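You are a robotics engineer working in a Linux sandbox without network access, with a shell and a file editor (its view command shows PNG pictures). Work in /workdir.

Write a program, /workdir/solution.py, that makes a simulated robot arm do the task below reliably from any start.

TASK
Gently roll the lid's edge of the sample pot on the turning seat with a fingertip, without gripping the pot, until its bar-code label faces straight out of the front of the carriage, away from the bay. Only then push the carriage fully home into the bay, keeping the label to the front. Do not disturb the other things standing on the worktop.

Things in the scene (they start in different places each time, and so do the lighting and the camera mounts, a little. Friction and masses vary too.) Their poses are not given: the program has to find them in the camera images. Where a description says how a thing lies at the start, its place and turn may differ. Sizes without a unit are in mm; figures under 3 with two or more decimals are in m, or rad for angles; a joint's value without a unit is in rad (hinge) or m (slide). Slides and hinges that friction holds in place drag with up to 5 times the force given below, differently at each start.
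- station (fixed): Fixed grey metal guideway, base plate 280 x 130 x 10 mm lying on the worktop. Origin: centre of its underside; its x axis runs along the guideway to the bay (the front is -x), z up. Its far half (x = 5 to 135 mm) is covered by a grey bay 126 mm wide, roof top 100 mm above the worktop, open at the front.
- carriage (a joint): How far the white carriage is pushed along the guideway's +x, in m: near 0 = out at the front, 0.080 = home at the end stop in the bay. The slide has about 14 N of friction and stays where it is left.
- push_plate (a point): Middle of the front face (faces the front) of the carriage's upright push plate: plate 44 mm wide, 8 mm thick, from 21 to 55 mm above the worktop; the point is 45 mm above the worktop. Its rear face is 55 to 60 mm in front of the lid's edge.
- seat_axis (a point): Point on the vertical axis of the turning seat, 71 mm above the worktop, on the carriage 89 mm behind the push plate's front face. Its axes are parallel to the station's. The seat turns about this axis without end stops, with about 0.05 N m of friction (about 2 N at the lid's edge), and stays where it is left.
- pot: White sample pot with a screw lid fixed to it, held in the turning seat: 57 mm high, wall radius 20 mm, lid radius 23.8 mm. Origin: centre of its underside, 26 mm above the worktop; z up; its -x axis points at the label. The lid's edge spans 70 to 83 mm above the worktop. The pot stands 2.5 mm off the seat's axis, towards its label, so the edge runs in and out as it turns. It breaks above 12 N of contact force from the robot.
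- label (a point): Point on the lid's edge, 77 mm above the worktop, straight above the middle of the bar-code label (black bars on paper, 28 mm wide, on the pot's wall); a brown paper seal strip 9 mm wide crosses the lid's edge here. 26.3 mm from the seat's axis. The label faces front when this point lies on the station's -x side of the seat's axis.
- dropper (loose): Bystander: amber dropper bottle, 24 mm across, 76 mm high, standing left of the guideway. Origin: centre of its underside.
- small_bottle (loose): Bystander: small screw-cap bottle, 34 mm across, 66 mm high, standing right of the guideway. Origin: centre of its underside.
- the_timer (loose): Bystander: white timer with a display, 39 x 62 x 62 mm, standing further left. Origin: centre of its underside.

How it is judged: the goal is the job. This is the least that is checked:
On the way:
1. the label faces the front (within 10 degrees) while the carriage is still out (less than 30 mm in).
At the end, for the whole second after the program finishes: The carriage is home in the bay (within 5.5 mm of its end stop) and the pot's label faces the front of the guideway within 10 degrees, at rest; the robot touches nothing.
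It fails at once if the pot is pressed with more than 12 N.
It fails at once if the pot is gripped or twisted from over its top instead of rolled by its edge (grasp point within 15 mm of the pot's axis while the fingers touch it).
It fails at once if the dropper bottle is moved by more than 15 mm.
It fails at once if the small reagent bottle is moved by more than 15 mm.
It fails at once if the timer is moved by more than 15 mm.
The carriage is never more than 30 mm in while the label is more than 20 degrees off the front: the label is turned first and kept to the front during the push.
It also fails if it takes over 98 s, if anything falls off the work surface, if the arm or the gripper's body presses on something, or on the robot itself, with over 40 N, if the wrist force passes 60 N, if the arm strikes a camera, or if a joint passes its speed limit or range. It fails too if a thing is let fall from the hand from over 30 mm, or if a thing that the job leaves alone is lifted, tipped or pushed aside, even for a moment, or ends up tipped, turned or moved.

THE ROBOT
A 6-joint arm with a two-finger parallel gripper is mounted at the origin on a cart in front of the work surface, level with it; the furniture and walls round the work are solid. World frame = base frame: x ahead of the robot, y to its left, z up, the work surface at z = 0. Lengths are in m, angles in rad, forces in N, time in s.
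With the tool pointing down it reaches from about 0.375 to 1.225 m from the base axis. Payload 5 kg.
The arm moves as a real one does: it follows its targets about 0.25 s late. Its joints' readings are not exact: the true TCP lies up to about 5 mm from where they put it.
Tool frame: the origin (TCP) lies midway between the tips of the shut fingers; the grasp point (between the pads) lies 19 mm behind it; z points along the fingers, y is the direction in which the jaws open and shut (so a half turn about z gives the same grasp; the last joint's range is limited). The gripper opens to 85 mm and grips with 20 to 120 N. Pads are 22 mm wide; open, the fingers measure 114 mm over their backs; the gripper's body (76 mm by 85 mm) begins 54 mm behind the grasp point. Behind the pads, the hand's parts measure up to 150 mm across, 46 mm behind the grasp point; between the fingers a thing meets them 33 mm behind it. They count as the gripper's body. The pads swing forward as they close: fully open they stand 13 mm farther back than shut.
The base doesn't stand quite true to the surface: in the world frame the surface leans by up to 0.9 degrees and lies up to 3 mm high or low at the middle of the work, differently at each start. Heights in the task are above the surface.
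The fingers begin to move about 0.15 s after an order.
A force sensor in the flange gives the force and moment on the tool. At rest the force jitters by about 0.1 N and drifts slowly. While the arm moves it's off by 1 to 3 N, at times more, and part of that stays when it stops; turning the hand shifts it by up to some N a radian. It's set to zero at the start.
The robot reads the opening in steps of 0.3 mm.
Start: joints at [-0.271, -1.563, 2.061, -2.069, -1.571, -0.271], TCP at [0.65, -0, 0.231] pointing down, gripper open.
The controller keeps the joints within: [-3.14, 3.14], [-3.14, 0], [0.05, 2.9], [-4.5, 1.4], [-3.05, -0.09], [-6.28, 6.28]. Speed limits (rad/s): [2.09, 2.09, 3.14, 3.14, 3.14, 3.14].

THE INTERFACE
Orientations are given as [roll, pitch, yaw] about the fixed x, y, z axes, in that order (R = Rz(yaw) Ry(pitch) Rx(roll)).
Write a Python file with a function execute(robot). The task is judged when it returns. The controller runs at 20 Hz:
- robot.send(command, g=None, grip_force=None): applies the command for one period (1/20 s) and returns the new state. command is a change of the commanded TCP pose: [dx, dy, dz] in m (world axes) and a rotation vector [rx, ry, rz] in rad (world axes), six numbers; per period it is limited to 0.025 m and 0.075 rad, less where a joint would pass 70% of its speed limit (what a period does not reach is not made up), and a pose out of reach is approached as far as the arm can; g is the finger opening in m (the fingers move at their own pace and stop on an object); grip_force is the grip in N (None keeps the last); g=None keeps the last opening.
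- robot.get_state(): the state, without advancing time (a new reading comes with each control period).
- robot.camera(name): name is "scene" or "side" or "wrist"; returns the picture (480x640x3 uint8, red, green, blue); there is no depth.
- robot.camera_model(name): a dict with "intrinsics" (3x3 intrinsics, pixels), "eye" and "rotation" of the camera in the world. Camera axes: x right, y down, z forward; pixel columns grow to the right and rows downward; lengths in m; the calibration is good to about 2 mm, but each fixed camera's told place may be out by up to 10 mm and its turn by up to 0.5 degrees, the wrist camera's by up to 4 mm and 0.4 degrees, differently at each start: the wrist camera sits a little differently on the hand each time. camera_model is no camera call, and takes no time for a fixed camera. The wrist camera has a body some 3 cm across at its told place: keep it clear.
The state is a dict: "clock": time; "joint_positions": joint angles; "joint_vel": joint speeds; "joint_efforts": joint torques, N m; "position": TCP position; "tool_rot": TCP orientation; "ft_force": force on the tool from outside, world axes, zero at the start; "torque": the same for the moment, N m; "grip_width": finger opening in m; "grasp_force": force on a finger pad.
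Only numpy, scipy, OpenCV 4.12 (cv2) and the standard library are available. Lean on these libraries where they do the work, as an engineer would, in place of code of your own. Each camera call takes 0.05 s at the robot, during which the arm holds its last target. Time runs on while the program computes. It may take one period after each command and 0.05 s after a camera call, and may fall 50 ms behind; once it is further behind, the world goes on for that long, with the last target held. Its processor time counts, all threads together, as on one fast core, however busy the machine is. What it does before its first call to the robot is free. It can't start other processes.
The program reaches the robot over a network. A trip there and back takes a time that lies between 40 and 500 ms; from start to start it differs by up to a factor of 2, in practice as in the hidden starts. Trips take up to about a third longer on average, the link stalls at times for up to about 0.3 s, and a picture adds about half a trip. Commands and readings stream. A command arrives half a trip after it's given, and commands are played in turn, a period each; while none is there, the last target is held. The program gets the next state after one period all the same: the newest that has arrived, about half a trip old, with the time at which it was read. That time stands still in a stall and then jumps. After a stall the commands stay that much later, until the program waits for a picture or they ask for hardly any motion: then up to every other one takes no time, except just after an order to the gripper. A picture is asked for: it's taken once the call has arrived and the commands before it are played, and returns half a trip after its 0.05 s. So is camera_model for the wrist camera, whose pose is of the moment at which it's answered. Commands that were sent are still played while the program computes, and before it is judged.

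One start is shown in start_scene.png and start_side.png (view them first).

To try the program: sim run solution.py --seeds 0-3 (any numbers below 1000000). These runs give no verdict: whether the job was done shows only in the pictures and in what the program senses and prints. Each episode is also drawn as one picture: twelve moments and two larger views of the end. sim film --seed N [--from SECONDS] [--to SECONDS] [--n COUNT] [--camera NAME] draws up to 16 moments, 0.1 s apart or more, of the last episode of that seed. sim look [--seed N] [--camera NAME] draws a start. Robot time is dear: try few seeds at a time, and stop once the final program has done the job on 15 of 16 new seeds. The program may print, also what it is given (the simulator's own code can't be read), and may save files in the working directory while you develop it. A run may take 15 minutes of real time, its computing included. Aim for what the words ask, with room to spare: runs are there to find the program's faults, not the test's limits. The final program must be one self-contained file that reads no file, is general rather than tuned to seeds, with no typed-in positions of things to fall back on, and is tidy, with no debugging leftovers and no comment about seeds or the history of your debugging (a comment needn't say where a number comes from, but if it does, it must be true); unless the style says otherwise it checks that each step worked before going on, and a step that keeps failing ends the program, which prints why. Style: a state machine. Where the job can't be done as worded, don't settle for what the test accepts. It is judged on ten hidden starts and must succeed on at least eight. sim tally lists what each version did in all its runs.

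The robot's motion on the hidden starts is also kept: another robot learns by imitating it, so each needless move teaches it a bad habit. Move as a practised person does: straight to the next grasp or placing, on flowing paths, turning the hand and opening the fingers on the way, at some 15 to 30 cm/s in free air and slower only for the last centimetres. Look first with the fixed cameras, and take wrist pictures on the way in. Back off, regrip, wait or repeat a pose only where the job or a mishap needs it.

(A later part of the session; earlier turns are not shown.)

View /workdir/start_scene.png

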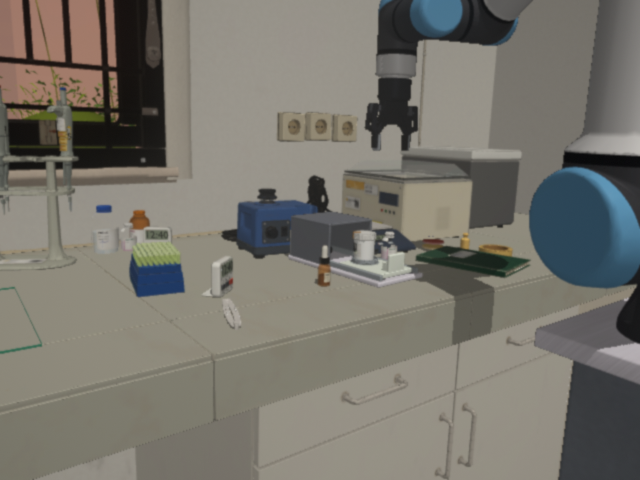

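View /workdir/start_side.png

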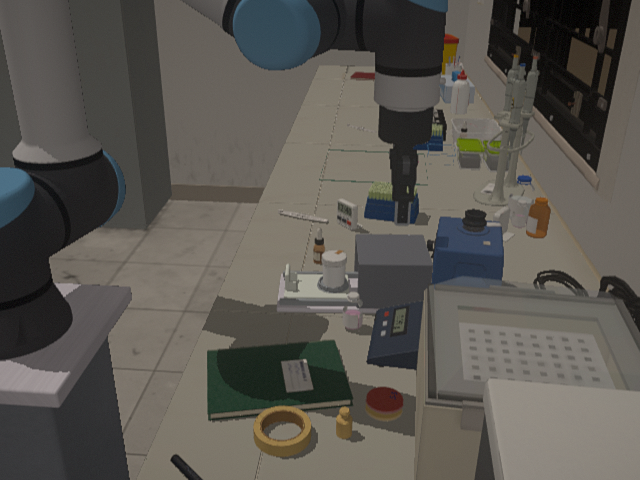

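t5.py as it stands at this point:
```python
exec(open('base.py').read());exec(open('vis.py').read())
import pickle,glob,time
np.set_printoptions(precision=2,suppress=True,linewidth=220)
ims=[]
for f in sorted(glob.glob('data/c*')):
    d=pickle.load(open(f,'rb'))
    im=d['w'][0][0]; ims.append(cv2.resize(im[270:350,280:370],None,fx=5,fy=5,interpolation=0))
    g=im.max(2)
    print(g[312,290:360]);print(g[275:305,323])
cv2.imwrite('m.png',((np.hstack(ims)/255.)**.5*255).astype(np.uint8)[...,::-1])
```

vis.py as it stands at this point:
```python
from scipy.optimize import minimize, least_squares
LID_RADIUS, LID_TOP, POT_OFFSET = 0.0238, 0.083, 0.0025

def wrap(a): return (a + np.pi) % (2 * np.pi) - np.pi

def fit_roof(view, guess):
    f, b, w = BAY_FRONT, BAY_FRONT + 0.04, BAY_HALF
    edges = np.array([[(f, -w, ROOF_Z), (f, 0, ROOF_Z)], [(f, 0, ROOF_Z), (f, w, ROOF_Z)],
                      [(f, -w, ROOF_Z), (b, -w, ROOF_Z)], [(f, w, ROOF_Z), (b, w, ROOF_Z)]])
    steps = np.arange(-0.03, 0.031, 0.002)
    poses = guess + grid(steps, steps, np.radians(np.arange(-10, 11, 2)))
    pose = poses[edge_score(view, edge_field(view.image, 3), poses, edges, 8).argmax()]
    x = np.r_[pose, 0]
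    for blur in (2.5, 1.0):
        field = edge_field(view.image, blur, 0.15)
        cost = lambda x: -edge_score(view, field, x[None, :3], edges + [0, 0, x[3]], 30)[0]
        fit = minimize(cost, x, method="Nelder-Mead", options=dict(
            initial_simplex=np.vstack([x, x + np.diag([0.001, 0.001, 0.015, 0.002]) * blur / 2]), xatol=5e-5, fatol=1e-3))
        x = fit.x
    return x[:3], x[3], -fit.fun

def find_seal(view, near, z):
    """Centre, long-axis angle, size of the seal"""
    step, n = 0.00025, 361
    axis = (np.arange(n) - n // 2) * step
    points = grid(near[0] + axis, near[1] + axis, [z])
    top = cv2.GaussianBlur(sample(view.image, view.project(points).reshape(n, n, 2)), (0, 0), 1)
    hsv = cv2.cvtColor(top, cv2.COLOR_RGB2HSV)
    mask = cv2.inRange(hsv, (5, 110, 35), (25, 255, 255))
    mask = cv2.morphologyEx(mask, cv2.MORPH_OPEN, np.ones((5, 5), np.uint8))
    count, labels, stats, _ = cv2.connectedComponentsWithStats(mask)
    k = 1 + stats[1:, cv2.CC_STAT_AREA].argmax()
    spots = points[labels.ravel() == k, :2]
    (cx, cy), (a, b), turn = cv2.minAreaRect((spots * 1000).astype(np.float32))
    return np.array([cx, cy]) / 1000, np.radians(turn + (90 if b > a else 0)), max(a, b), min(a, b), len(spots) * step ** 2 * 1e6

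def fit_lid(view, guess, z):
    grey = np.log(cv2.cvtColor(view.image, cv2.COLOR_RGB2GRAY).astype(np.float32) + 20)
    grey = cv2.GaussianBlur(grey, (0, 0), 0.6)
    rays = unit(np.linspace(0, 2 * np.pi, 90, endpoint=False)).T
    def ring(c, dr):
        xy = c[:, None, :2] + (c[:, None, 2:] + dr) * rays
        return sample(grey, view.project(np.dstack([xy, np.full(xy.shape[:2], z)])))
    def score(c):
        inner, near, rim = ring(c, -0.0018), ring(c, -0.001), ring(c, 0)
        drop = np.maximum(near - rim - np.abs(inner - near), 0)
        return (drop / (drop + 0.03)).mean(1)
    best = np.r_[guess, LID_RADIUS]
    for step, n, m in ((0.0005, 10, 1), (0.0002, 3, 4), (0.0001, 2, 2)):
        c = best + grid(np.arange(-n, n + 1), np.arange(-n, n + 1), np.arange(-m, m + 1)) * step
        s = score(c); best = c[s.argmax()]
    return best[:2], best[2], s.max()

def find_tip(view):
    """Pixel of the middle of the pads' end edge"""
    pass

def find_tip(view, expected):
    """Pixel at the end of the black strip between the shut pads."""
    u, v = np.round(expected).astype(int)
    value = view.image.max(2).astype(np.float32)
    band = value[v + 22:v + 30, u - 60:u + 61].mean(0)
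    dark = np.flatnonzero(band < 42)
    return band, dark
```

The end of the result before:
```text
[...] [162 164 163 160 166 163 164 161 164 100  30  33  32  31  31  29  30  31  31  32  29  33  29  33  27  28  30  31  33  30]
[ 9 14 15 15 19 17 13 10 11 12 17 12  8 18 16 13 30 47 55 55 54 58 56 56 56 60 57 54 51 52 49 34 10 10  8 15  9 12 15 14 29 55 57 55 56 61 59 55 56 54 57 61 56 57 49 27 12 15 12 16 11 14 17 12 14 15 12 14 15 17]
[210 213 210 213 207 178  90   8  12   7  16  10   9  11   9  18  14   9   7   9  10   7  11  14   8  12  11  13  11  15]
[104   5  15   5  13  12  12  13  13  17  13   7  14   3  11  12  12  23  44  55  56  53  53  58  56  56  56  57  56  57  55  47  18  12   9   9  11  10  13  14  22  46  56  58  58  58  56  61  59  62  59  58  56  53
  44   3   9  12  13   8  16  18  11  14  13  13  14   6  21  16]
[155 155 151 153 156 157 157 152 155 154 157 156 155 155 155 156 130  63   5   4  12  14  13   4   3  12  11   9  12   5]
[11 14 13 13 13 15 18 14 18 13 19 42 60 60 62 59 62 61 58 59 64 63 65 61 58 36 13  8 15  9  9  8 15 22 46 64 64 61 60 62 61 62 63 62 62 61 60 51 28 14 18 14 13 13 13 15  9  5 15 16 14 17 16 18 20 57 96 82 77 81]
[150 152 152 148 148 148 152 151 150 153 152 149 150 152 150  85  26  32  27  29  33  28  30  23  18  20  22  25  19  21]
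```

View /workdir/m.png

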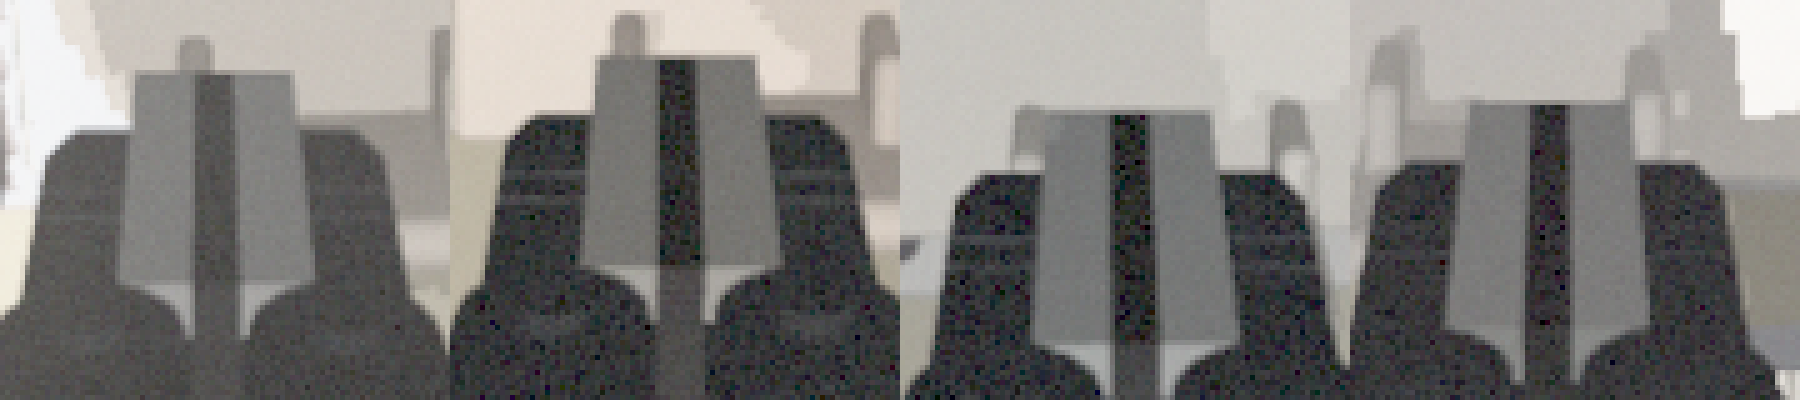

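```bash
cd /workdir; python3 - <<'E'
s=open('vis.py').read()
s=s[:s.index('def find_tip')]+'''
def find_tip(image, expected):
    """Pixel at the end of the black strip between the shut pads."""
    u0, v0 = np.round(expected).astype(int) - 30
    patch = image[v0:v0 + 70, u0:u0 + 61].mean(2)
    bar = cv2.blur(patch, (7, 15))
    ridge = np.minimum(np.roll(bar, 8, 1), np.roll(bar, -8, 1)) - bar
    ridge[bar > 50] = 0
    ridge[:, :8] = ridge[:, -8:] = 0
    v, u = np.unravel_index(ridge.argmax(), ridge.shape)
    black, contrast = bar[v, u], ridge[v, u]
    down = patch[:, u - 2:u + 3].mean(1)
    row = np.flatnonzero(down[:v] > black + 0.7 * contrast).max()
    end = row + 1.5 - np.clip((down[row - 2] - down[row - 1:row + 2]) / (down[row - 2] - black), 0, 1).sum()
    across = patch[row + 2:row + 10, u - 7:u + 8].mean(0)
    weight = np.clip(black + 0.8 * contrast - across, 0, None)
    return np.array([u0 + u + weight @ np.arange(-7, 8) / weight.sum(), v0 + end]), contrast
'''
s=s.replace('(5, 110, 35), (25, 255, 255)','(5, 110, 35), (29, 255, 255)')
open('vis.py','w').write(s)
E
cat > t5.py <<'E'
exec(open('base.py').read());exec(open('vis.py').read())
import pickle,glob,time
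np.set_printoptions(precision=2,suppress=True,linewidth=220)
for f in sorted(glob.glob('data/c*')):
    d=pickle.load(open(f,'rb'));A=[];b=[];b2=[]
    for i,(im,m,s) in enumerate(d['w']):
        v=fixed_view(im,m);Rt=Rotation.from_euler('xyz',s['tool_rot']).as_matrix()
        if i==0: pose,dz,_=fit_roof(v,d['pose'])
        near=to_world(pose,(-.038,0,0))[0,0,:2]
        c,a,l,w,area=find_seal(v,near,LID_TOP+dz)
        if unit(a)@(c-near)<0:a+=np.pi
        cen,r,q=fit_lid(v,c-.0163*unit(a),LID_TOP+dz)
        A.append(np.c_[np.eye(2),Rt[:2,:2]]);b.append(cen);b2.append(c)
        tip,con=find_tip(im,v.project(s['position']+Rt@[.009,0,0]))
        tl=Rt.T@(v.on_plane(tip,s['position'][2])[0]-s['position'])
        print('  tip',tip,round(con),tl*1e3,'seal',round(l,1),round(w,1),round(area))
    for bb in b,b2:
        x,res,*_=np.linalg.lstsq(np.vstack(A),np.concatenate(bb),rcond=None)
        print('e',x[2:]*1e3,'res',np.sqrt(res)*1e3,'tip true',(tl[:2]-x[2:])*1e3, 'dz',dz)
E
python3 t5.py
```

```text
  tip [322.35 284.07] 43 [10.79  0.94  0.  ] seal 15.6 8.7 131
  tip [322.31 284.04] 47 [10.79  0.94  0.  ] seal 15.6 8.9 131
  tip [322.36 284.12] 48 [10.74  0.95  0.  ] seal 16.3 8.5 134
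e [0.42 0.98] res [0.01] tip true [10.33 -0.03] dz 0.0006444029985063072
e [-0.08  0.87] res [0.13] tip true [10.82  0.08] dz 0.0006444029985063072
  tip [325.22 280.69] 58 [12.34  2.16  0.  ] seal 16.6 9.3 143
  tip [325.16 280.77] 64 [12.33  2.15  0.  ] seal 16.0 9.1 143
  tip [325.27 280.58] 61 [12.39  2.14  0.  ] seal 16.3 9.4 143
e [2.98 2.15] res [0.2] tip true [ 9.41 -0.01] dz -0.0017620465739077871
e [2.34 2.18] res [0.35] tip true [10.05 -0.04] dz -0.0017620465739077871
  tip [325.49 291.68] 47 [7.24 2.29 0.  ] seal 16.8 9.4 146
  tip [325.47 291.72] 56 [7.24 2.28 0.  ] seal 16.6 9.1 143
  tip [325.5  291.72] 50 [7.22 2.3  0.  ] seal 16.2 9.4 141
e [-0.7   2.25] res [0.09] tip true [7.92 0.06] dz 0.004340614378696396
e [-1.18  2.29] res [0.23] tip true [8.39 0.01] dz 0.004340614378696396
  tip [319.4  290.01] 49 [ 8.02 -0.28  0.  ] seal 16.0 8.9 139
  tip [319.43 290.03] 57 [ 8.02 -0.28  0.  ] seal 17.0 8.9 147
  tip [319.42 290.02] 53 [ 8.04 -0.26  0.  ] seal 16.5 9.0 141
e [-0.18 -0.02] res [0.17] tip true [ 8.22 -0.25] dz 0.002250059569654325
e [-0.71 -0.05] res [0.21] tip true [ 8.74 -0.21] dz 0.002250059569654325
```

```bash
cd /workdir; cat > t6.py <<'E'
exec(open('base.py').read());exec(open('vis.py').read())
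import pickle,glob,time
np.set_printoptions(precision=2,suppress=True,linewidth=220)
for f in sorted(glob.glob('data/c*')):
    d=pickle.load(open(f,'rb'));print(f)
    L=d['log']
    for i in range(40,len(L)-5,12):
        s=L[i][2];F=np.mean([l[2]['ft_force'] for l in L[i-2:i+3]],0);T=np.mean([l[2]['torque'] for l in L[i-2:i+3]],0)
        print(round(s['tool_rot'][2],2),F,T/.262)
for f in sorted(glob.glob('data/[cw]*')):
    d=pickle.load(open(f,'rb'))
    for im,m,s in d['w']:
        v=fixed_view(im,m);Rt=Rotation.from_euler('xyz',s['tool_rot']).as_matrix()
        tip,con=find_tip(im,v.project(s['position']+Rt@[.009,0,0]))
        tl=Rt.T@(v.on_plane(tip,s['position'][2])[0]-s['position'])
        p=cv2.getRectSubPix(im.mean(2).astype(np.float32),(53,21),(tip[0],tip[1]+25)).mean(0)
        w=0
        for h in p[26:],p[26::-1]:
            grey,black=h[8:14].mean(),h[23:].mean()
            w+=13.5+((h[14:23]-black)/(grey-black)).sum()
        print(f,tip,tl*1e3,round(w,2))
E
python3 t6.py
```

```text
data/c00.pkl
-0.23 [-0.01  0.61 -0.04] [ 0.19  0.05 -0.03]
-0.24 [0.01 0.8  0.21] [ 0.1   0.02 -0.01]
0.02 [ 0.17 -0.7  -0.7 ] [ 0.09 -0.04  0.01]
0.86 [ 2.58 -0.98  0.07] [-0.17 -0.29  0.1 ]
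1.13 [ 2.9  -0.66  0.11] [-0.08 -0.35  0.12]
1.06 [ 2.42 -1.13 -0.11] [-0.16 -0.29  0.1 ]
0.35 [ 1.12 -0.09 -0.27] [-0.13 -0.09  0.06]
-0.55 [-0.09  1.49  0.2 ] [ 0.19  0.01 -0.05]
-1.34 [ 0.48  3.65 -0.03] [ 0.43 -0.07 -0.13]
data/c01.pkl
0.09 [-0.   -0.46  0.26] [-0.02  0.01  0.04]
0.09 [ 0.06 -0.32 -0.12] [-0.06  0.01  0.04]
0.49 [-0.87 -0.2   0.3 ] [-0.08  0.29  0.14]
1.3 [-1.63 -1.93 -0.35] [-0.57  0.21  0.24]
1.44 [-1.26 -2.33  0.13] [-0.56  0.29  0.24]
1.33 [-1.71 -2.44 -0.18] [-0.61  0.33  0.28]
0.58 [-0.68 -1.19 -0.25] [-0.27  0.15  0.2 ]
-0.3 [ 1.14 -0.63  0.21] [-0.04 -0.23 -0.11]
-1.08 [ 2.85 -0.58 -0.18] [-0.11 -0.54 -0.37]
data/c02.pkl
-0.08 [0.08 0.15 0.12] [0.23 0.2  0.06]
-0.09 [ 0.39 -0.46  0.18] [-0.01 -0.05  0.09]
0.34 [-1.48  0.54 -0.04] [ 0.11  0.21 -0.18]
1.15 [-3.62 -0.61  0.37] [-0.13  0.35 -0.46]
1.27 [-4.28 -0.74 -0.  ] [-0.08  0.46 -0.53]
1.19 [-4.05 -0.51  0.41] [-0.12  0.44 -0.47]
0.49 [-1.39  0.02  0.69] [-0.02  0.17 -0.22]
-0.4 [ 1.13 -0.76  0.21] [-0.1  -0.11  0.16]
-1.21 [ 1.69 -3.53 -0.  ] [-0.29 -0.18  0.38]
data/c03.pkl
-0.09 [-0.07  0.38 -0.11] [ 0.11  0.14 -0.01]
-0.09 [ 0.34 -0.17  0.2 ] [ 0.02 -0.03 -0.02]
0.4 [-0.62  0.53 -0.02] [0.11 0.1  0.06]
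1.16 [-1.9   1.23 -0.18] [0.04 0.11 0.09]
1.25 [-2.15  1.11  0.34] [0.13 0.18 0.09]
1.16 [-2.1   0.84  0.01] [0.07 0.17 0.11]
0.42 [-0.5   0.27  0.37] [0.03 0.03 0.03]
-0.48 [ 0.15 -1.11  0.28] [-0.08 -0.04 -0.05]
-1.25 [ 0.16 -2.09 -0.15] [-0.15  0.   -0.11]
data/c00.pkl [322.35 284.07] [10.79  0.94  0.  ] 36.35
data/c00.pkl [322.31 284.04] [10.79  0.94  0.  ] 36.57
data/c00.pkl [322.36 284.12] [10.74  0.95  0.  ] 36.54
data/c01.pkl [325.22 280.69] [12.34  2.16  0.  ] 37.03
data/c01.pkl [325.16 280.77] [12.33  2.15  0.  ] 37.2
data/c01.pkl [325.27 280.58] [12.39  2.14  0.  ] 36.98
data/c02.pkl [325.49 291.68] [7.24 2.29 0.  ] 37.67
data/c02.pkl [325.47 291.72] [7.24 2.28 0.  ] 37.74
data/c02.pkl [325.5  291.72] [7.22 2.3  0.  ] 37.65
data/c03.pkl [319.4  290.01] [ 8.02 -0.28  0.  ] 37.33
data/c03.pkl [319.43 290.03] [ 8.02 -0.28  0.  ] 37.31
data/c03.pkl [319.42 290.02] [ 8.04 -0.26  0.  ] 37.22
data/w00.pkl [325.44 294.41] [5.98 2.26 0.  ] 37.04
data/w00.pkl [325.44 294.35] [6.   2.27 0.  ] 37.04
data/w01.pkl [315.43 292.9 ] [ 6.7  -1.95  0.  ] 36.9
data/w01.pkl [315.45 292.87] [ 6.67 -1.96  0.  ] 37.01
data/w02.pkl [323.92 295.02] [5.71 1.65 0.  ] 36.73
data/w02.pkl [323.9  294.84] [5.79 1.62 0.  ] 36.59
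data/w03.pkl [322.72 289.62] [8.23 1.12 0.  ] 37.42
data/w03.pkl [322.71 289.65] [8.17 1.1  0.  ] 37.53
```

```bash
cd /workdir; cat > solution.py <<'E'
"""Roll the sample pot until its label faces the front, then push the carriage home.

The shut fingers press lightly on the lid's edge with their narrow side and the
hand turns with the pot about the seat's axis, so the edge's run-out cancels and
the wrist camera keeps the lid in view.  Units: m, rad, N, s.
"""
import cv2
import numpy as np
from scipy.interpolate import CubicSpline
from scipy.optimize import minimize
from scipy.spatial.transform import Rotation

cv2.setNumThreads(1)

# Station frame: x along the guideway towards the bay, z up from the worktop.
BASE_FRONT = -0.140
BAY_FRONT, BAY_BACK, BAY_HALF, ROOF_Z = 0.005, 0.135, 0.063, 0.100
SEAT_HOME, TRAVEL = 0.035, 0.080        # x of the seat's axis at the end stop; length of the slide
PLATE_TO_SEAT = 0.089
LID_RADIUS, LID_TOP, POT_OFFSET = 0.0238, 0.083, 0.0025
SEAL_RADIUS = 0.0162                    # from the lid's centre to the middle of the seal on its top

# The hand.
DT = 0.05
GRIP_FORCE = 40.0
FINGER_FACE = 0.011                     # from the TCP to the narrow side of the shut fingers
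TIP_MARK = np.array([0.009, 0.0, 0.0])  # end of the black strip between the pads, tool frame
TIP_DEPTH, PAD_PIXELS = 0.157, 37.1     # depth of that mark at which the pads look this wide
PAD_DEPTH = 0.137                       # depth at which their width is measured
SENSOR_LEVER = 0.262                    # from the force sensor to the contact
FINGER_STIFFNESS = 22e3                 # finger against lid
TOTAL_STIFFNESS = 10e3                  # the same with the arm's give
CORNER_CUT = 0.011                      # a circle run at rate w shrinks by the share CORNER_CUT * w^2

# The motion.
LOOK_Z, ROLL_Z, PUSH_Z = 0.125, 0.068, 0.038
FREE_SPEED, TURN_SPEED = 0.22, 1.3
ROLL_RATE, ROLL_ACCEL = 0.5, 0.6
SIDE_START, SIDE_LIMIT = np.radians(90), np.radians(102)
PRESS_MIN, PRESS_MAX, POT_LIMIT = 4.0, 7.0, 10.0
LABEL_TOLERANCE = np.radians(3)
PUSH_SPEED, PUSH_LIMIT = 0.07, 50.0


class StepFailed(Exception):
    """A step did not have the result it should have."""


def unit(angle):
    return np.array([np.cos(angle), np.sin(angle)])


def wrap(angle):
    return (angle + np.pi) % (2 * np.pi) - np.pi


def grid(*axes):
    return np.stack(np.meshgrid(*axes, indexing="ij"), -1).reshape(-1, len(axes))


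def matrix(rpy):
    return Rotation.from_euler("xyz", rpy).as_matrix()


def to_world(poses, points):
    """Station-frame points (m, 3) placed at each pose (n, [x, y, yaw]), as (n, m, 3)."""
    x, y, yaw = np.atleast_2d(poses).T[:, :, None]
    px, py, pz = np.reshape(points, (-1, 3)).T
    c, s = np.cos(yaw), np.sin(yaw)
    return np.stack([x + c * px - s * py, y + s * px + c * py, pz + 0 * x], -1)


# ---------------------------------------------------------------- vision

class View:
    """A picture with the camera that took it."""

    def __init__(self, image, intrinsics, eye, rotation):
        self.image, self.eye, self.rotation = image, np.asarray(eye), rotation
        self.focal, self.centre = intrinsics[0, 0], intrinsics[:2, 2]

    def project(self, points):
        local = (points - self.eye) @ self.rotation
        return (local[..., :2] / local[..., 2:] * self.focal + self.centre).astype(np.float32)

    def sample(self, picture, points):
        return cv2.remap(picture, self.project(points), None, cv2.INTER_LINEAR)


def log_grey(image, blur):
    grey = cv2.cvtColor(image, cv2.COLOR_RGB2GRAY).astype(np.float32)
    return cv2.GaussianBlur(np.log(grey + 20), (0, 0), blur)


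def edge_field(image, blur, softness):
    """Brightness gradient, squashed so that faint and strong edges count much alike."""
    level = log_grey(image, blur)
    gx, gy = (cv2.Sobel(level, -1, *order, scale=blur / 8) for order in ((1, 0), (0, 1)))
    size = cv2.magnitude(gx, gy) + softness
    return cv2.merge([gx / size, gy / size])


def edge_score(view, field, poses, edges, count):
    """For each station pose, how well the model's edges lie along edges in the picture."""
    t = ((np.arange(count) + 0.5) / count)[:, None]
    pixels = view.project(to_world(poses, edges[:, :1] * (1 - t) + edges[:, 1:] * t))
    slope = cv2.remap(field, pixels, None, cv2.INTER_LINEAR).reshape(len(poses), len(edges), count, 2)
    pixels = pixels.reshape(slope.shape)
    run = pixels[:, :, -1:] - pixels[:, :, :1]
    run /= np.linalg.norm(run, axis=-1, keepdims=True)
    across = slope[..., 0] * run[..., 1] - slope[..., 1] * run[..., 0]
    along = slope[..., 0] * run[..., 0] + slope[..., 1] * run[..., 1]
    return (np.abs(across) - np.abs(along)).mean((1, 2))


class StationCues:
    """Scores station poses in a fixed camera by the outline and the bay's plain grey wall."""

    def __init__(self, view):
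        f, b, w, h = BAY_FRONT, BAY_BACK, np.sign(view.eye[1]) * BAY_HALF, ROOF_Z
        self.view = view
        self.field = edge_field(view.image, 2.5, 0.03)
        self.edges = np.array([
            [(f, -w, h), (b, -w, h)], [(f, w, h), (b, w, h)],
            [(f, -w, h), (f, w, h)], [(b, -w, h), (b, w, h)],
            [(f, w, 0.015), (f, w, h)], [(b, w, 0.015), (b, w, h)], [(f, w, 0.01), (b, w, 0.01)],
            [(BASE_FRONT, w, 0.005), (0, w, 0.005)], [(BASE_FRONT, -w, 0.005), (BASE_FRONT, w, 0.005)]])
        self.wall = grid(np.linspace(f + 0.02, b - 0.02, 4), [w], [0.035, 0.06, 0.085])
        _, saturation, value = cv2.split(cv2.cvtColor(cv2.blur(view.image, (3, 3)), cv2.COLOR_RGB2HSV))
        rough = cv2.morphologyEx(value, cv2.MORPH_GRADIENT, np.ones((3, 3), np.uint8))
        dark = (value > 20) & (value < np.percentile(value, 60))
        self.grey = (dark & (saturation < 70) & (rough < 8)).astype(np.float32)

    def greyness(self, poses):
        return self.view.sample(self.grey, to_world(poses, self.wall)).mean(1)

    def score(self, poses):
        return edge_score(self.view, self.field, poses, self.edges, 6) + 0.3 * self.greyness(poses)


def find_station(views):
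    """Rough station pose [x, y, yaw] from the fixed cameras, searched over the worktop."""
    cues = [StationCues(view) for view in views]
    places = grid(np.arange(0.35, 0.95, 0.01), np.arange(-0.55, 0.55, 0.01), [0.0])
    places = places[np.argsort(-np.min([c.greyness(places) for c in cues], 0))[:600]]
    poses = (places[:, None] + grid([0], [0], np.radians(np.arange(-30, 31, 5)))).reshape(-1, 3)
    best = poses[np.mean([c.score(poses) for c in cues], 0).argmax()]
    steps = np.arange(-3, 4) * 0.003
    poses = best + grid(steps, steps, np.radians(np.arange(-4, 5) * 1.5))
    scores = np.mean([c.score(poses) for c in cues], 0)
    if scores.max() < 0.4:
        raise StepFailed("the fixed cameras do not show the station")
    return poses[scores.argmax()]


def fit_roof(view, guess):
    """Station pose and worktop height from the front of the bay's roof in a wrist picture."""
    f, b, w, h = BAY_FRONT, BAY_FRONT + 0.04, BAY_HALF, ROOF_Z
    edges = np.array([[(f, -w, h), (f, 0, h)], [(f, 0, h), (f, w, h)],
                      [(f, -w, h), (b, -w, h)], [(f, w, h), (b, w, h)]])
    steps = np.arange(-15, 16) * 0.002
    poses = guess + grid(steps, steps, np.radians(np.arange(-10, 11, 2.5)))
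    x = np.r_[poses[edge_score(view, edge_field(view.image, 3, 0.03), poses, edges, 6).argmax()], 0]
    for blur in (2.5, 1.0):
        field = edge_field(view.image, blur, 0.15)
        simplex = np.vstack([x, x + np.diag([0.0005, 0.0005, 0.008, 0.001]) * blur])
        fit = minimize(lambda p: -edge_score(view, field, p[None, :3], edges + [0, 0, p[3]], 30)[0],
                       x, method="Nelder-Mead", options=dict(initial_simplex=simplex, xatol=2e-4, fatol=1e-3))
        x = fit.x
    if -fit.fun < 0.15 or abs(x[3]) > 0.015:
        raise StepFailed("the wrist camera does not show the bay's roof")
    return x[:3], x[3]


def find_seal(view, near, z):
    """Middle and outward direction of the brown seal on the lid that lies about `near`."""
    step, size = 0.0003, 261
    axis = (np.arange(size) - size // 2) * step
    points = grid(near[0] + axis, near[1] + axis, [z])
    top = cv2.GaussianBlur(view.sample(view.image, points.reshape(size, size, 3)), (0, 0), 1)
    mask = cv2.inRange(cv2.cvtColor(top, cv2.COLOR_RGB2HSV), (5, 110, 30), (29, 255, 255))
    mask = cv2.morphologyEx(mask, cv2.MORPH_OPEN, np.ones((5, 5), np.uint8))
    count, labels, stats, _ = cv2.connectedComponentsWithStats(mask)
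    areas = stats[1:, cv2.CC_STAT_AREA] * step ** 2
    if count < 2 or not 90e-6 < areas.max() < 220e-6:
        raise StepFailed("the seal on the lid is not seen")
    spots = points[labels.ravel() == 1 + areas.argmax(), :2]
    middle = spots.mean(0)
    direction = np.linalg.eigh(np.cov(spots.T))[1][:, 1]
    return middle, direction * np.sign(direction @ (middle - near))


def fit_lid(view, guess, z):
    """Centre of the lid's top, from the slight darkening at its rim."""
    grey = log_grey(view.image, 0.6)
    rays = unit(np.linspace(0, 2 * np.pi, 72, endpoint=False)).T

    def ring(circles, inset):
        xy = circles[:, None, :2] + (circles[:, None, 2:] - inset) * rays
        return view.sample(grey, np.dstack([xy, np.full(xy.shape[:2], z)]))

    best = np.r_[guess, LID_RADIUS - 0.0004]
    for step, shifts, sizes in ((0.0005, 5, 1), (0.00015, 3, 3)):
        shift = np.arange(-shifts, shifts + 1)
        circles = best + grid(shift, shift, np.arange(-sizes, sizes + 1)) * step
        inner, near, rim = (ring(circles, inset) for inset in (0.0018, 0.001, 0.0))
        drop = np.maximum(near - rim - np.abs(inner - near), 0)
        scores = (drop / (drop + 0.03)).mean(1)
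        best = circles[scores.argmax()]
    if scores.max() < 0.25:
        raise StepFailed("the lid's rim is not seen")
    return best[:2]


def find_pot(view, near, z):
    """The seat's axis and the bearing of the label."""
    seal, direction = find_seal(view, near, z)
    lid = fit_lid(view, seal - SEAL_RADIUS * direction, z)
    outward = (seal - lid) / np.linalg.norm(seal - lid) + direction
    bearing = np.arctan2(outward[1], outward[0])
    return lid - POT_OFFSET * unit(bearing), bearing


def find_fingertip(image, expected):
    """Pixel at the end of the black strip between the shut pads, and the pads' width in pixels."""
    grey = image.mean(2, dtype=np.float32)
    u0, v0 = np.round(expected).astype(int) - 30
    patch = grey[v0:v0 + 70, u0:u0 + 61]
    bar = cv2.blur(patch, (7, 15))
    ridge = np.minimum(np.roll(bar, 8, 1), np.roll(bar, -8, 1)) - bar
    ridge[bar > 50] = ridge[:, :8] = ridge[:, -8:] = 0
    v, u = np.unravel_index(ridge.argmax(), ridge.shape)
    black, contrast = bar[v, u], ridge[v, u]
    down = patch[:, u - 2:u + 3].mean(1)
    lit = np.flatnonzero(down[:v] > black + 0.7 * contrast)
    if contrast < 12 or len(lit) < 3:
        raise StepFailed("the fingertips are not seen")
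    row = lit[-1]
    end = row + 1.5 - np.clip((down[row - 2] - down[row - 1:row + 2]) / (down[row - 2] - black), 0, 1).sum()
    weight = np.clip(black + 0.8 * contrast - patch[row + 2:row + 10, u - 7:u + 8].mean(0), 0, None)
    tip = np.array([u0 + u + weight @ np.arange(-7, 8) / weight.sum(), v0 + end])
    across = cv2.getRectSubPix(grey, (53, 21), (tip[0], tip[1] + 25)).mean(0)
    width = sum(13.5 + (half[14:23] - half[23:].mean()).sum() / (half[8:14].mean() - half[23:].mean())
                for half in (across[26:], across[26::-1]))
    return tip, width


class WristCamera:
    """The wrist camera, with its place on the hand corrected by the sight of the fingertips."""

    def __init__(self, robot):
        model, state = robot.camera_model("wrist"), robot.get_state()
        hand = matrix(state["tool_rot"])
        self.robot, self.intrinsics = robot, model["intrinsics"]
        self.turn = hand.T @ matrix(model["rotation"])
        self.told_eye = self.eye = hand.T @ (model["eye"] - state["position"])

    def calibrate(self, image):
        told = View(image, self.intrinsics, self.told_eye, self.turn)
        tip, width = find_fingertip(image, told.project(TIP_MARK))
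        depth = TIP_DEPTH + PAD_DEPTH * (PAD_PIXELS / width - 1)
        eye = TIP_MARK - self.turn @ np.r_[(tip - told.centre) / told.focal, 1] * depth
        if not np.linalg.norm(eye - self.told_eye) < 0.009:
            raise StepFailed("the fingertips are not where the wrist camera should see them")
        self.eye = eye

    def look(self, calibrate=False):
        image, state = self.robot.camera("wrist"), self.robot.get_state()
        if calibrate:
            self.calibrate(image)
        hand = matrix(state["tool_rot"])
        return View(image, self.intrinsics, state["position"] + hand @ self.eye, hand @ self.turn)


# ---------------------------------------------------------------- motion

class Arm:
    """The hand, pointing down with its fingers shut. Poses are [x, y, z, yaw]."""

    def __init__(self, robot):
        self.robot, self.state = robot, robot.get_state()
        self.target = self.pose
        self.fresh = True
        self.readings = []
        self.bias = np.zeros(3)

    @property
    def pose(self):
        return np.r_[self.state["position"], self.state["tool_rot"][2]]

    @property
    def force(self):
        return self.readings[-1] - self.bias

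    @property
    def press(self):
        """Normal force on the two pads together."""
        return 2 * self.state["grasp_force"]

    def step(self, target):
        change, clock = target - self.target, self.state["clock"]
        self.state = self.robot.send(np.r_[change[:3], 0, 0, change[3]], g=0.0, grip_force=GRIP_FORCE)
        self.target = np.array(target)
        self.fresh = self.state["clock"] > clock
        # Sideways forces come from the moment, which drifts far less as the hand turns.
        moment = self.state["torque"] / SENSOR_LEVER
        self.readings.append(np.array([-moment[1], moment[0], self.state["ft_force"][2]]))

    def tare(self):
        self.bias = np.mean(self.readings[-6:], 0)

    def glide(self, *poses, speed=FREE_SPEED):
        """One smooth move through the poses, from rest to rest."""
        knots = np.vstack([self.target, *poses])
        legs = np.diff(knots, axis=0)
        times = np.maximum(np.linalg.norm(legs[:, :3], axis=1) / speed, np.abs(legs[:, 3]) / TURN_SPEED)
        times = np.r_[0, np.cumsum(times + 1e-3)]
        path = CubicSpline(times / times[-1], knots, bc_type="natural")
        count = int(np.ceil((1.25 * times[-1] + 0.25) / DT))
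        for u in np.arange(1, count + 1) / count:
            self.step(path(u * u * (3 - 2 * u)))

    def settle(self, within):
        for _ in range(40):
            if np.linalg.norm((self.pose - self.target) * [1, 1, 1, 0.04]) < within:
                return
            self.step(self.target)
        raise StepFailed("the arm does not reach its target")


class EdgeTracker:
    """Kalman filter for the TCP's radius at first touch of the lid, and its change with the hand's yaw."""

    def __init__(self, radius, yaw):
        self.x, self.yaw = np.array([radius, 0.0]), yaw
        self.cov = np.diag([0.0002, 0.0005]) ** 2

    def update(self, radius, yaw):
        turn = yaw - self.yaw
        move = np.array([[1, turn], [0, 1]])
        self.x, self.yaw = move @ self.x, yaw
        self.cov = move @ self.cov @ move.T + np.diag([0.00002 ** 2, 0.001 ** 2 * abs(turn)])
        gain = self.cov[:, 0] / (self.cov[0, 0] + 0.00006 ** 2)
        self.x = self.x + gain * (radius - self.x[0])
        self.cov = self.cov - np.outer(gain, self.cov[0])

    def at(self, yaw):
        return self.x[0] + self.x[1] * (yaw - self.yaw)


# ---------------------------------------------------------------- the job

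class Job:
    """State machine: each state is a method that returns the next state."""

    def __init__(self, robot):
        self.robot = robot
        self.camera = WristCamera(robot)
        self.arm = Arm(robot)
        self.station = self.level = None    # station pose; height of the worktop
        self.seat = self.bearing = None     # the seat's axis; direction of the label
        self.edge = None
        self.trim = 0.0
        self.press_goal = PRESS_MIN
        self.rolls = 0

    @property
    def front_yaw(self):
        """Yaw of the hand when it faces the bay."""
        return self.station[2]

    @property
    def label_error(self):
        """The turn that would bring the label to the front."""
        return wrap(self.front_yaw + np.pi - self.bearing)

    def around(self, radius, z, yaw):
        """Pose at a radius from the seat's axis, facing it."""
        return np.r_[self.seat - radius * unit(yaw), z, yaw]

    def radius_of(self, pose):
        return (self.seat - pose[:2]) @ unit(pose[3])

    def run(self):
        state = self.survey
        while state:
            state = state()

    def survey(self):
        views = []
        for name in ("scene", "side"):
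            model = self.robot.camera_model(name)
            views.append(View(self.robot.camera(name), model["intrinsics"], model["eye"], matrix(model["rotation"])))
        self.station = find_station(views)
        return self.inspect

    def inspect(self):
        self.arm.glide(np.r_[to_world(self.station, (-0.075, 0, LOOK_Z))[0, 0], self.front_yaw])
        self.arm.settle(0.001)
        view = self.camera.look(calibrate=True)
        self.station, self.level = fit_roof(view, self.station)
        near = to_world(self.station, (SEAT_HOME - TRAVEL + 0.005, 0, 0))[0, 0, :2]
        self.seat, self.bearing = find_pot(view, near, LID_TOP + self.level)
        return self.approach

    def approach(self):
        turn = self.label_error
        yaw = self.front_yaw - np.clip(turn, -SIDE_START, SIDE_START)
        radius = LID_RADIUS + FINGER_FACE - POT_OFFSET * np.cos(self.bearing - yaw)
        start, z = self.arm.target, ROLL_Z + self.level
        swing = [self.around(radius + gap, start[2] + (z - start[2]) * drop, start[3] + (yaw - start[3]) * share)
                 for share, drop, gap in ((0.33, 0.15, 0.006), (0.66, 0.45, 0.008), (0.92, 0.85, 0.006), (1, 1, 0.002))]
        self.arm.glide(*swing)
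        self.arm.settle(0.003)
        return self.touch

    def touch(self):
        arm = self.arm
        radius, (z, yaw) = self.radius_of(arm.target), arm.target[2:]
        deepest = radius - 0.005
        while arm.press < 0.3:
            if radius < deepest:
                raise StepFailed("the finger does not meet the lid")
            if arm.fresh:
                radius -= 0.0012 * DT
            arm.step(self.around(radius, z, yaw))
        arm.bias = np.mean(arm.readings[-8:-2], 0)
        self.edge = EdgeTracker(self.radius_of(arm.pose) + arm.press / FINGER_STIFFNESS, arm.pose[3])
        return self.roll

    def roll(self):
        arm, edge = self.arm, self.edge
        z, yaw = arm.target[2:]
        goal = np.clip(yaw + self.label_error, self.front_yaw - SIDE_LIMIT, self.front_yaw + SIDE_LIMIT)
        sense, rate = np.sign(goal - yaw), 0.0
        for _ in range(int(25 / DT)):
            pose, press, force = arm.pose, arm.press, arm.force
            if arm.fresh:
                if press > 0.1:
                    edge.update(self.radius_of(pose) + press / FINGER_STIFFNESS, pose[3])
                else:
                    edge.update(min(self.radius_of(pose), edge.at(pose[3])) - 0.0001, pose[3])
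                drag = abs(force[:2] @ unit(pose[3] + np.pi / 2))
                self.press_goal += 0.1 * (np.clip(1.5 * drag + 1, PRESS_MIN, PRESS_MAX) - self.press_goal)
                self.trim = np.clip(self.trim + 0.025 * (self.press_goal - press), -3, 3)
                z += 1.5e-6 * force[2]
            left = sense * (goal - yaw)
            ease = np.clip((3.0 - abs(press - self.press_goal)) / 1.5, 0, 1)
            wanted = min(ROLL_RATE * ease, np.sqrt(2 * ROLL_ACCEL * max(left, 0)))
            rate = np.clip(wanted, rate - 3 * ROLL_ACCEL * DT, rate + ROLL_ACCEL * DT)
            yaw += sense * min(rate * DT, left)
            radius = edge.at(yaw) * (1 + CORNER_CUT * rate ** 2) - (self.press_goal + self.trim) / TOTAL_STIFFNESS
            arm.step(self.around(radius, z, yaw))
            if abs(goal - arm.pose[3]) < 0.01:
                return self.check_label
        raise StepFailed("the roll does not get on")

    def check_label(self):
        _, self.bearing = find_pot(self.camera.look(), self.seat, LID_TOP + self.level)
        self.rolls += 1
        if abs(self.label_error) < LABEL_TOLERANCE:
            return self.reach_plate
        if self.rolls > 3:
            raise StepFailed("the label does not come to the front")
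        return self.roll

    def reach_plate(self):
        arm, yaw = self.arm, self.front_yaw
        radius, (z, start) = self.radius_of(arm.target), arm.target[2:]
        standoff = PLATE_TO_SEAT + FINGER_FACE + 0.006
        arm.glide(self.around(radius + 0.006, z + 0.001, start),
                  self.around(0.07, z + 0.008, yaw + 0.35 * (start - yaw)),
                  self.around(standoff, z, yaw),
                  self.around(standoff + 0.004, PUSH_Z + self.level + 0.008, yaw),
                  self.around(standoff, PUSH_Z + self.level, yaw))
        return self.push

    def push(self):
        arm, yaw = self.arm, self.front_yaw
        radius, z = self.radius_of(arm.target), arm.target[2]
        touch = PLATE_TO_SEAT + FINGER_FACE
        home = touch - (SEAT_HOME - (self.seat - self.station[:2]) @ unit(yaw))
        speed, drags = 0.0, []
        while radius > home - 0.008:
            left = radius - home
            wanted = min(PUSH_SPEED, 0.003 + 2.0 * max(left - 0.002, 0), 0.015 if radius > touch - 0.002 else 1)
            speed = min(wanted, speed + 0.15 * DT)
            radius -= speed * DT
            z += 1e-6 * arm.force[2] * (arm.press > 1)
            arm.step(self.around(radius, z, yaw))
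            if np.linalg.norm(arm.force) > PUSH_LIMIT:
                break
            if self.radius_of(arm.pose) - home > 0.005:
                drags.append(arm.press)
            elif arm.press > np.median(drags[-10:]) + 8:
                break
        self.home = home
        return self.withdraw

    def withdraw(self):
        arm = self.arm
        radius, (z, yaw) = self.radius_of(arm.target), arm.target[2:]
        arm.glide(self.around(radius + 0.012, z + 0.003, yaw), self.around(radius + 0.03, z + 0.04, yaw))
        arm.settle(0.002)


def execute(robot):
    try:
        Job(robot).run()
    except StepFailed as failure:
        print("Stopped:", failure)
E
cat > dev_tail.py <<'E'

# ---- dev harness
import pickle, os, sys, time, traceback
class Spy:
    def __init__(s,r): s.r=r; s.log=[]; s.pics=[]; s.job=None; s.marks=[]
    def state_name(s):
        f=sys._getframe(); n=''
        while f:
            if f.f_code.co_qualname.startswith('Job.') and f.f_back.f_code.co_name=='run': return f.f_code.co_name
            f=f.f_back
        return n
    def send(s,c,**k):
        st=s.r.send(c,**k); j=s.job
        s.log.append(dict(n=s.state_name(),s=st,t=j.arm.target+np.r_[c[:3],c[5]],bias=j.arm.bias,goal=getattr(j,'press_goal',0),trim=getattr(j,'trim',0),edge=None if getattr(j,'edge',None) is None else j.edge.x.copy()))
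        return st
    def get_state(s): return s.r.get_state()
    def camera_model(s,n): return s.r.camera_model(n)
    def camera(s,n):
        im=s.r.camera(n); s.pics.append((n,s.state_name(),im,s.r.get_state(),s.r.camera_model(n) if n!='wrist' else None)); return im
_exec=execute
def execute(robot):
    spy=Spy(robot); init=Job.__init__
    def hook(self,r): spy.job=self; init(self,r)
    Job.__init__=hook
    fp=find_pot; looks=[]
    def fp2(*a):
        r=fp(*a); looks.append((r[0],np.degrees(wrap(spy.job.station[2]+np.pi-r[1])))); return r
    globals()['find_pot']=fp2
    try: _exec(spy)
    except Exception: traceback.print_exc(file=sys.stdout)
    j=spy.job; L=spy.log
    key='%d_%d'%(round(j.station[0]*1000),round(j.station[1]*1000))
    print('key',key,'yaw %.1f'%np.degrees(j.station[2]),'level',j.level and round(j.level,4),'eye',((j.camera.eye-j.camera.told_eye)*1e3).round(1),'label',[round(l[1],1) for l in looks],'seat shift',[((l[0]-looks[0][0])*1e3).round(1) for l in looks[1:]])
    names=[];
    for l in L:
        if not names or names[-1][0]!=l['n']: names.append((l['n'],l['s']['clock']))
    print(' '.join('%s@%.1f'%n for n in names))
    F=lambda l:np.array([-l['s']['torque'][1]/.262,l['s']['torque'][0]/.262,l['s']['ft_force'][2]])-l['bias']
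    R=[l for l in L if l['n'] in('roll','touch','check_label')]; P=[l for l in L if l['n']=='push']
    if R:
        N=np.array([2*l['s']['grasp_force'] for l in R]); T=np.array([abs(F(l)[:2]@unit(l['s']['tool_rot'][2]+np.pi/2)) for l in R]); on=N>0
        if on.any(): print('roll N med %.1f max %.1f p5 %.1f  T med %.1f max %.1f  |F| max %.1f'%(np.median(N[on]),N.max(),np.percentile(N[on.argmax()+5:],5),np.median(T[on]),T.max(),max(np.linalg.norm(F(l)) for l in R)))
    if P:
        N=np.array([2*l['s']['grasp_force'] for l in P]); 
        tip=P[-1]['s']['position'][:2]
        print('push N med %.1f max %.1f'%(np.median(N),N.max()),'seat start %.4f end %.4f'%((looks[0][0]-j.station[:2])@unit(j.station[2]),(tip-j.station[:2])@unit(j.station[2])+FINGER_FACE+PLATE_TO_SEAT))
    pickle.dump(dict(log=L,pics=spy.pics,station=j.station,seat=j.seat,level=j.level,looks=looks,cam=(j.camera.intrinsics,j.camera.turn,j.camera.told_eye,j.camera.eye)),open('data/r_%s.pkl'%key,'wb'))
E
cat > dev.sh <<'E'
cat solution.py dev_tail.py > dev.py; sim run dev.py --seeds $1 | grep -v -e "printed:" -e drawn
E
cat > show.py <<'E'
import pickle,sys,numpy as np
np.set_printoptions(precision=2,suppress=True,linewidth=200)
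d=pickle.load(open('data/r_%s.pkl'%sys.argv[1],'rb')); names=sys.argv[2].split(','); k=int(sys.argv[3])
u=lambda a:np.array([np.cos(a),np.sin(a)])
for l in [l for l in d['log'] if l['n'] in names][::k]:
    s=l['s'];y=s['tool_rot'][2];t=l['t']
    F=np.array([-s['torque'][1]/.262,s['torque'][0]/.262,s['ft_force'][2]])-l['bias']
    print('%-6s %.2f yaw %6.1f/%6.1f r %.2f/%.2f z %.2f/%.2f N %5.2f Fn %5.2f T %5.2f Fz %5.2f goal %.1f trim %.1f'%(l['n'][:6],s['clock'],np.degrees(t[3]-d['station'][2]),np.degrees(y-d['station'][2]),(d['seat']-t[:2])@u(t[3])*1e3,(d['seat']-s['position'][:2])@u(y)*1e3,t[2]*1e3,s['position'][2]*1e3,2*s['grasp_force'],-F[:2]@u(y),F[:2]@u(y+np.pi/2),F[2],l['goal'],l['trim']),l['edge']*1e3 if l['edge'] is not None else '')
E
bash dev.sh 0
```

```text
seed 0: ran (18.64 s, 0.11 s of it while the program computed)
  peaks (forces smoothed over 0.04 s; joint_speed as a share of its limit): {'wrist_N': 40.85, 'joint_speed': 0.42}
    key 528_202 yaw -12.2 level 0.0041 eye [ 2.9 -2.3  0.3] label [np.float64(78.8), np.float64(-0.9)] seat shift [array([-0.1, -0. ])]
    inspect@0.5 approach@3.3 touch@5.2 roll@7.2 reach_plate@11.2 push@12.1 withdraw@16.2
    roll N med 4.0 max 5.5 p5 3.3  T med 2.3 max 2.7  |F| max 6.6
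    push N med 14.2 max 24.7 seat start -0.0350 end 0.0348
1 run
```

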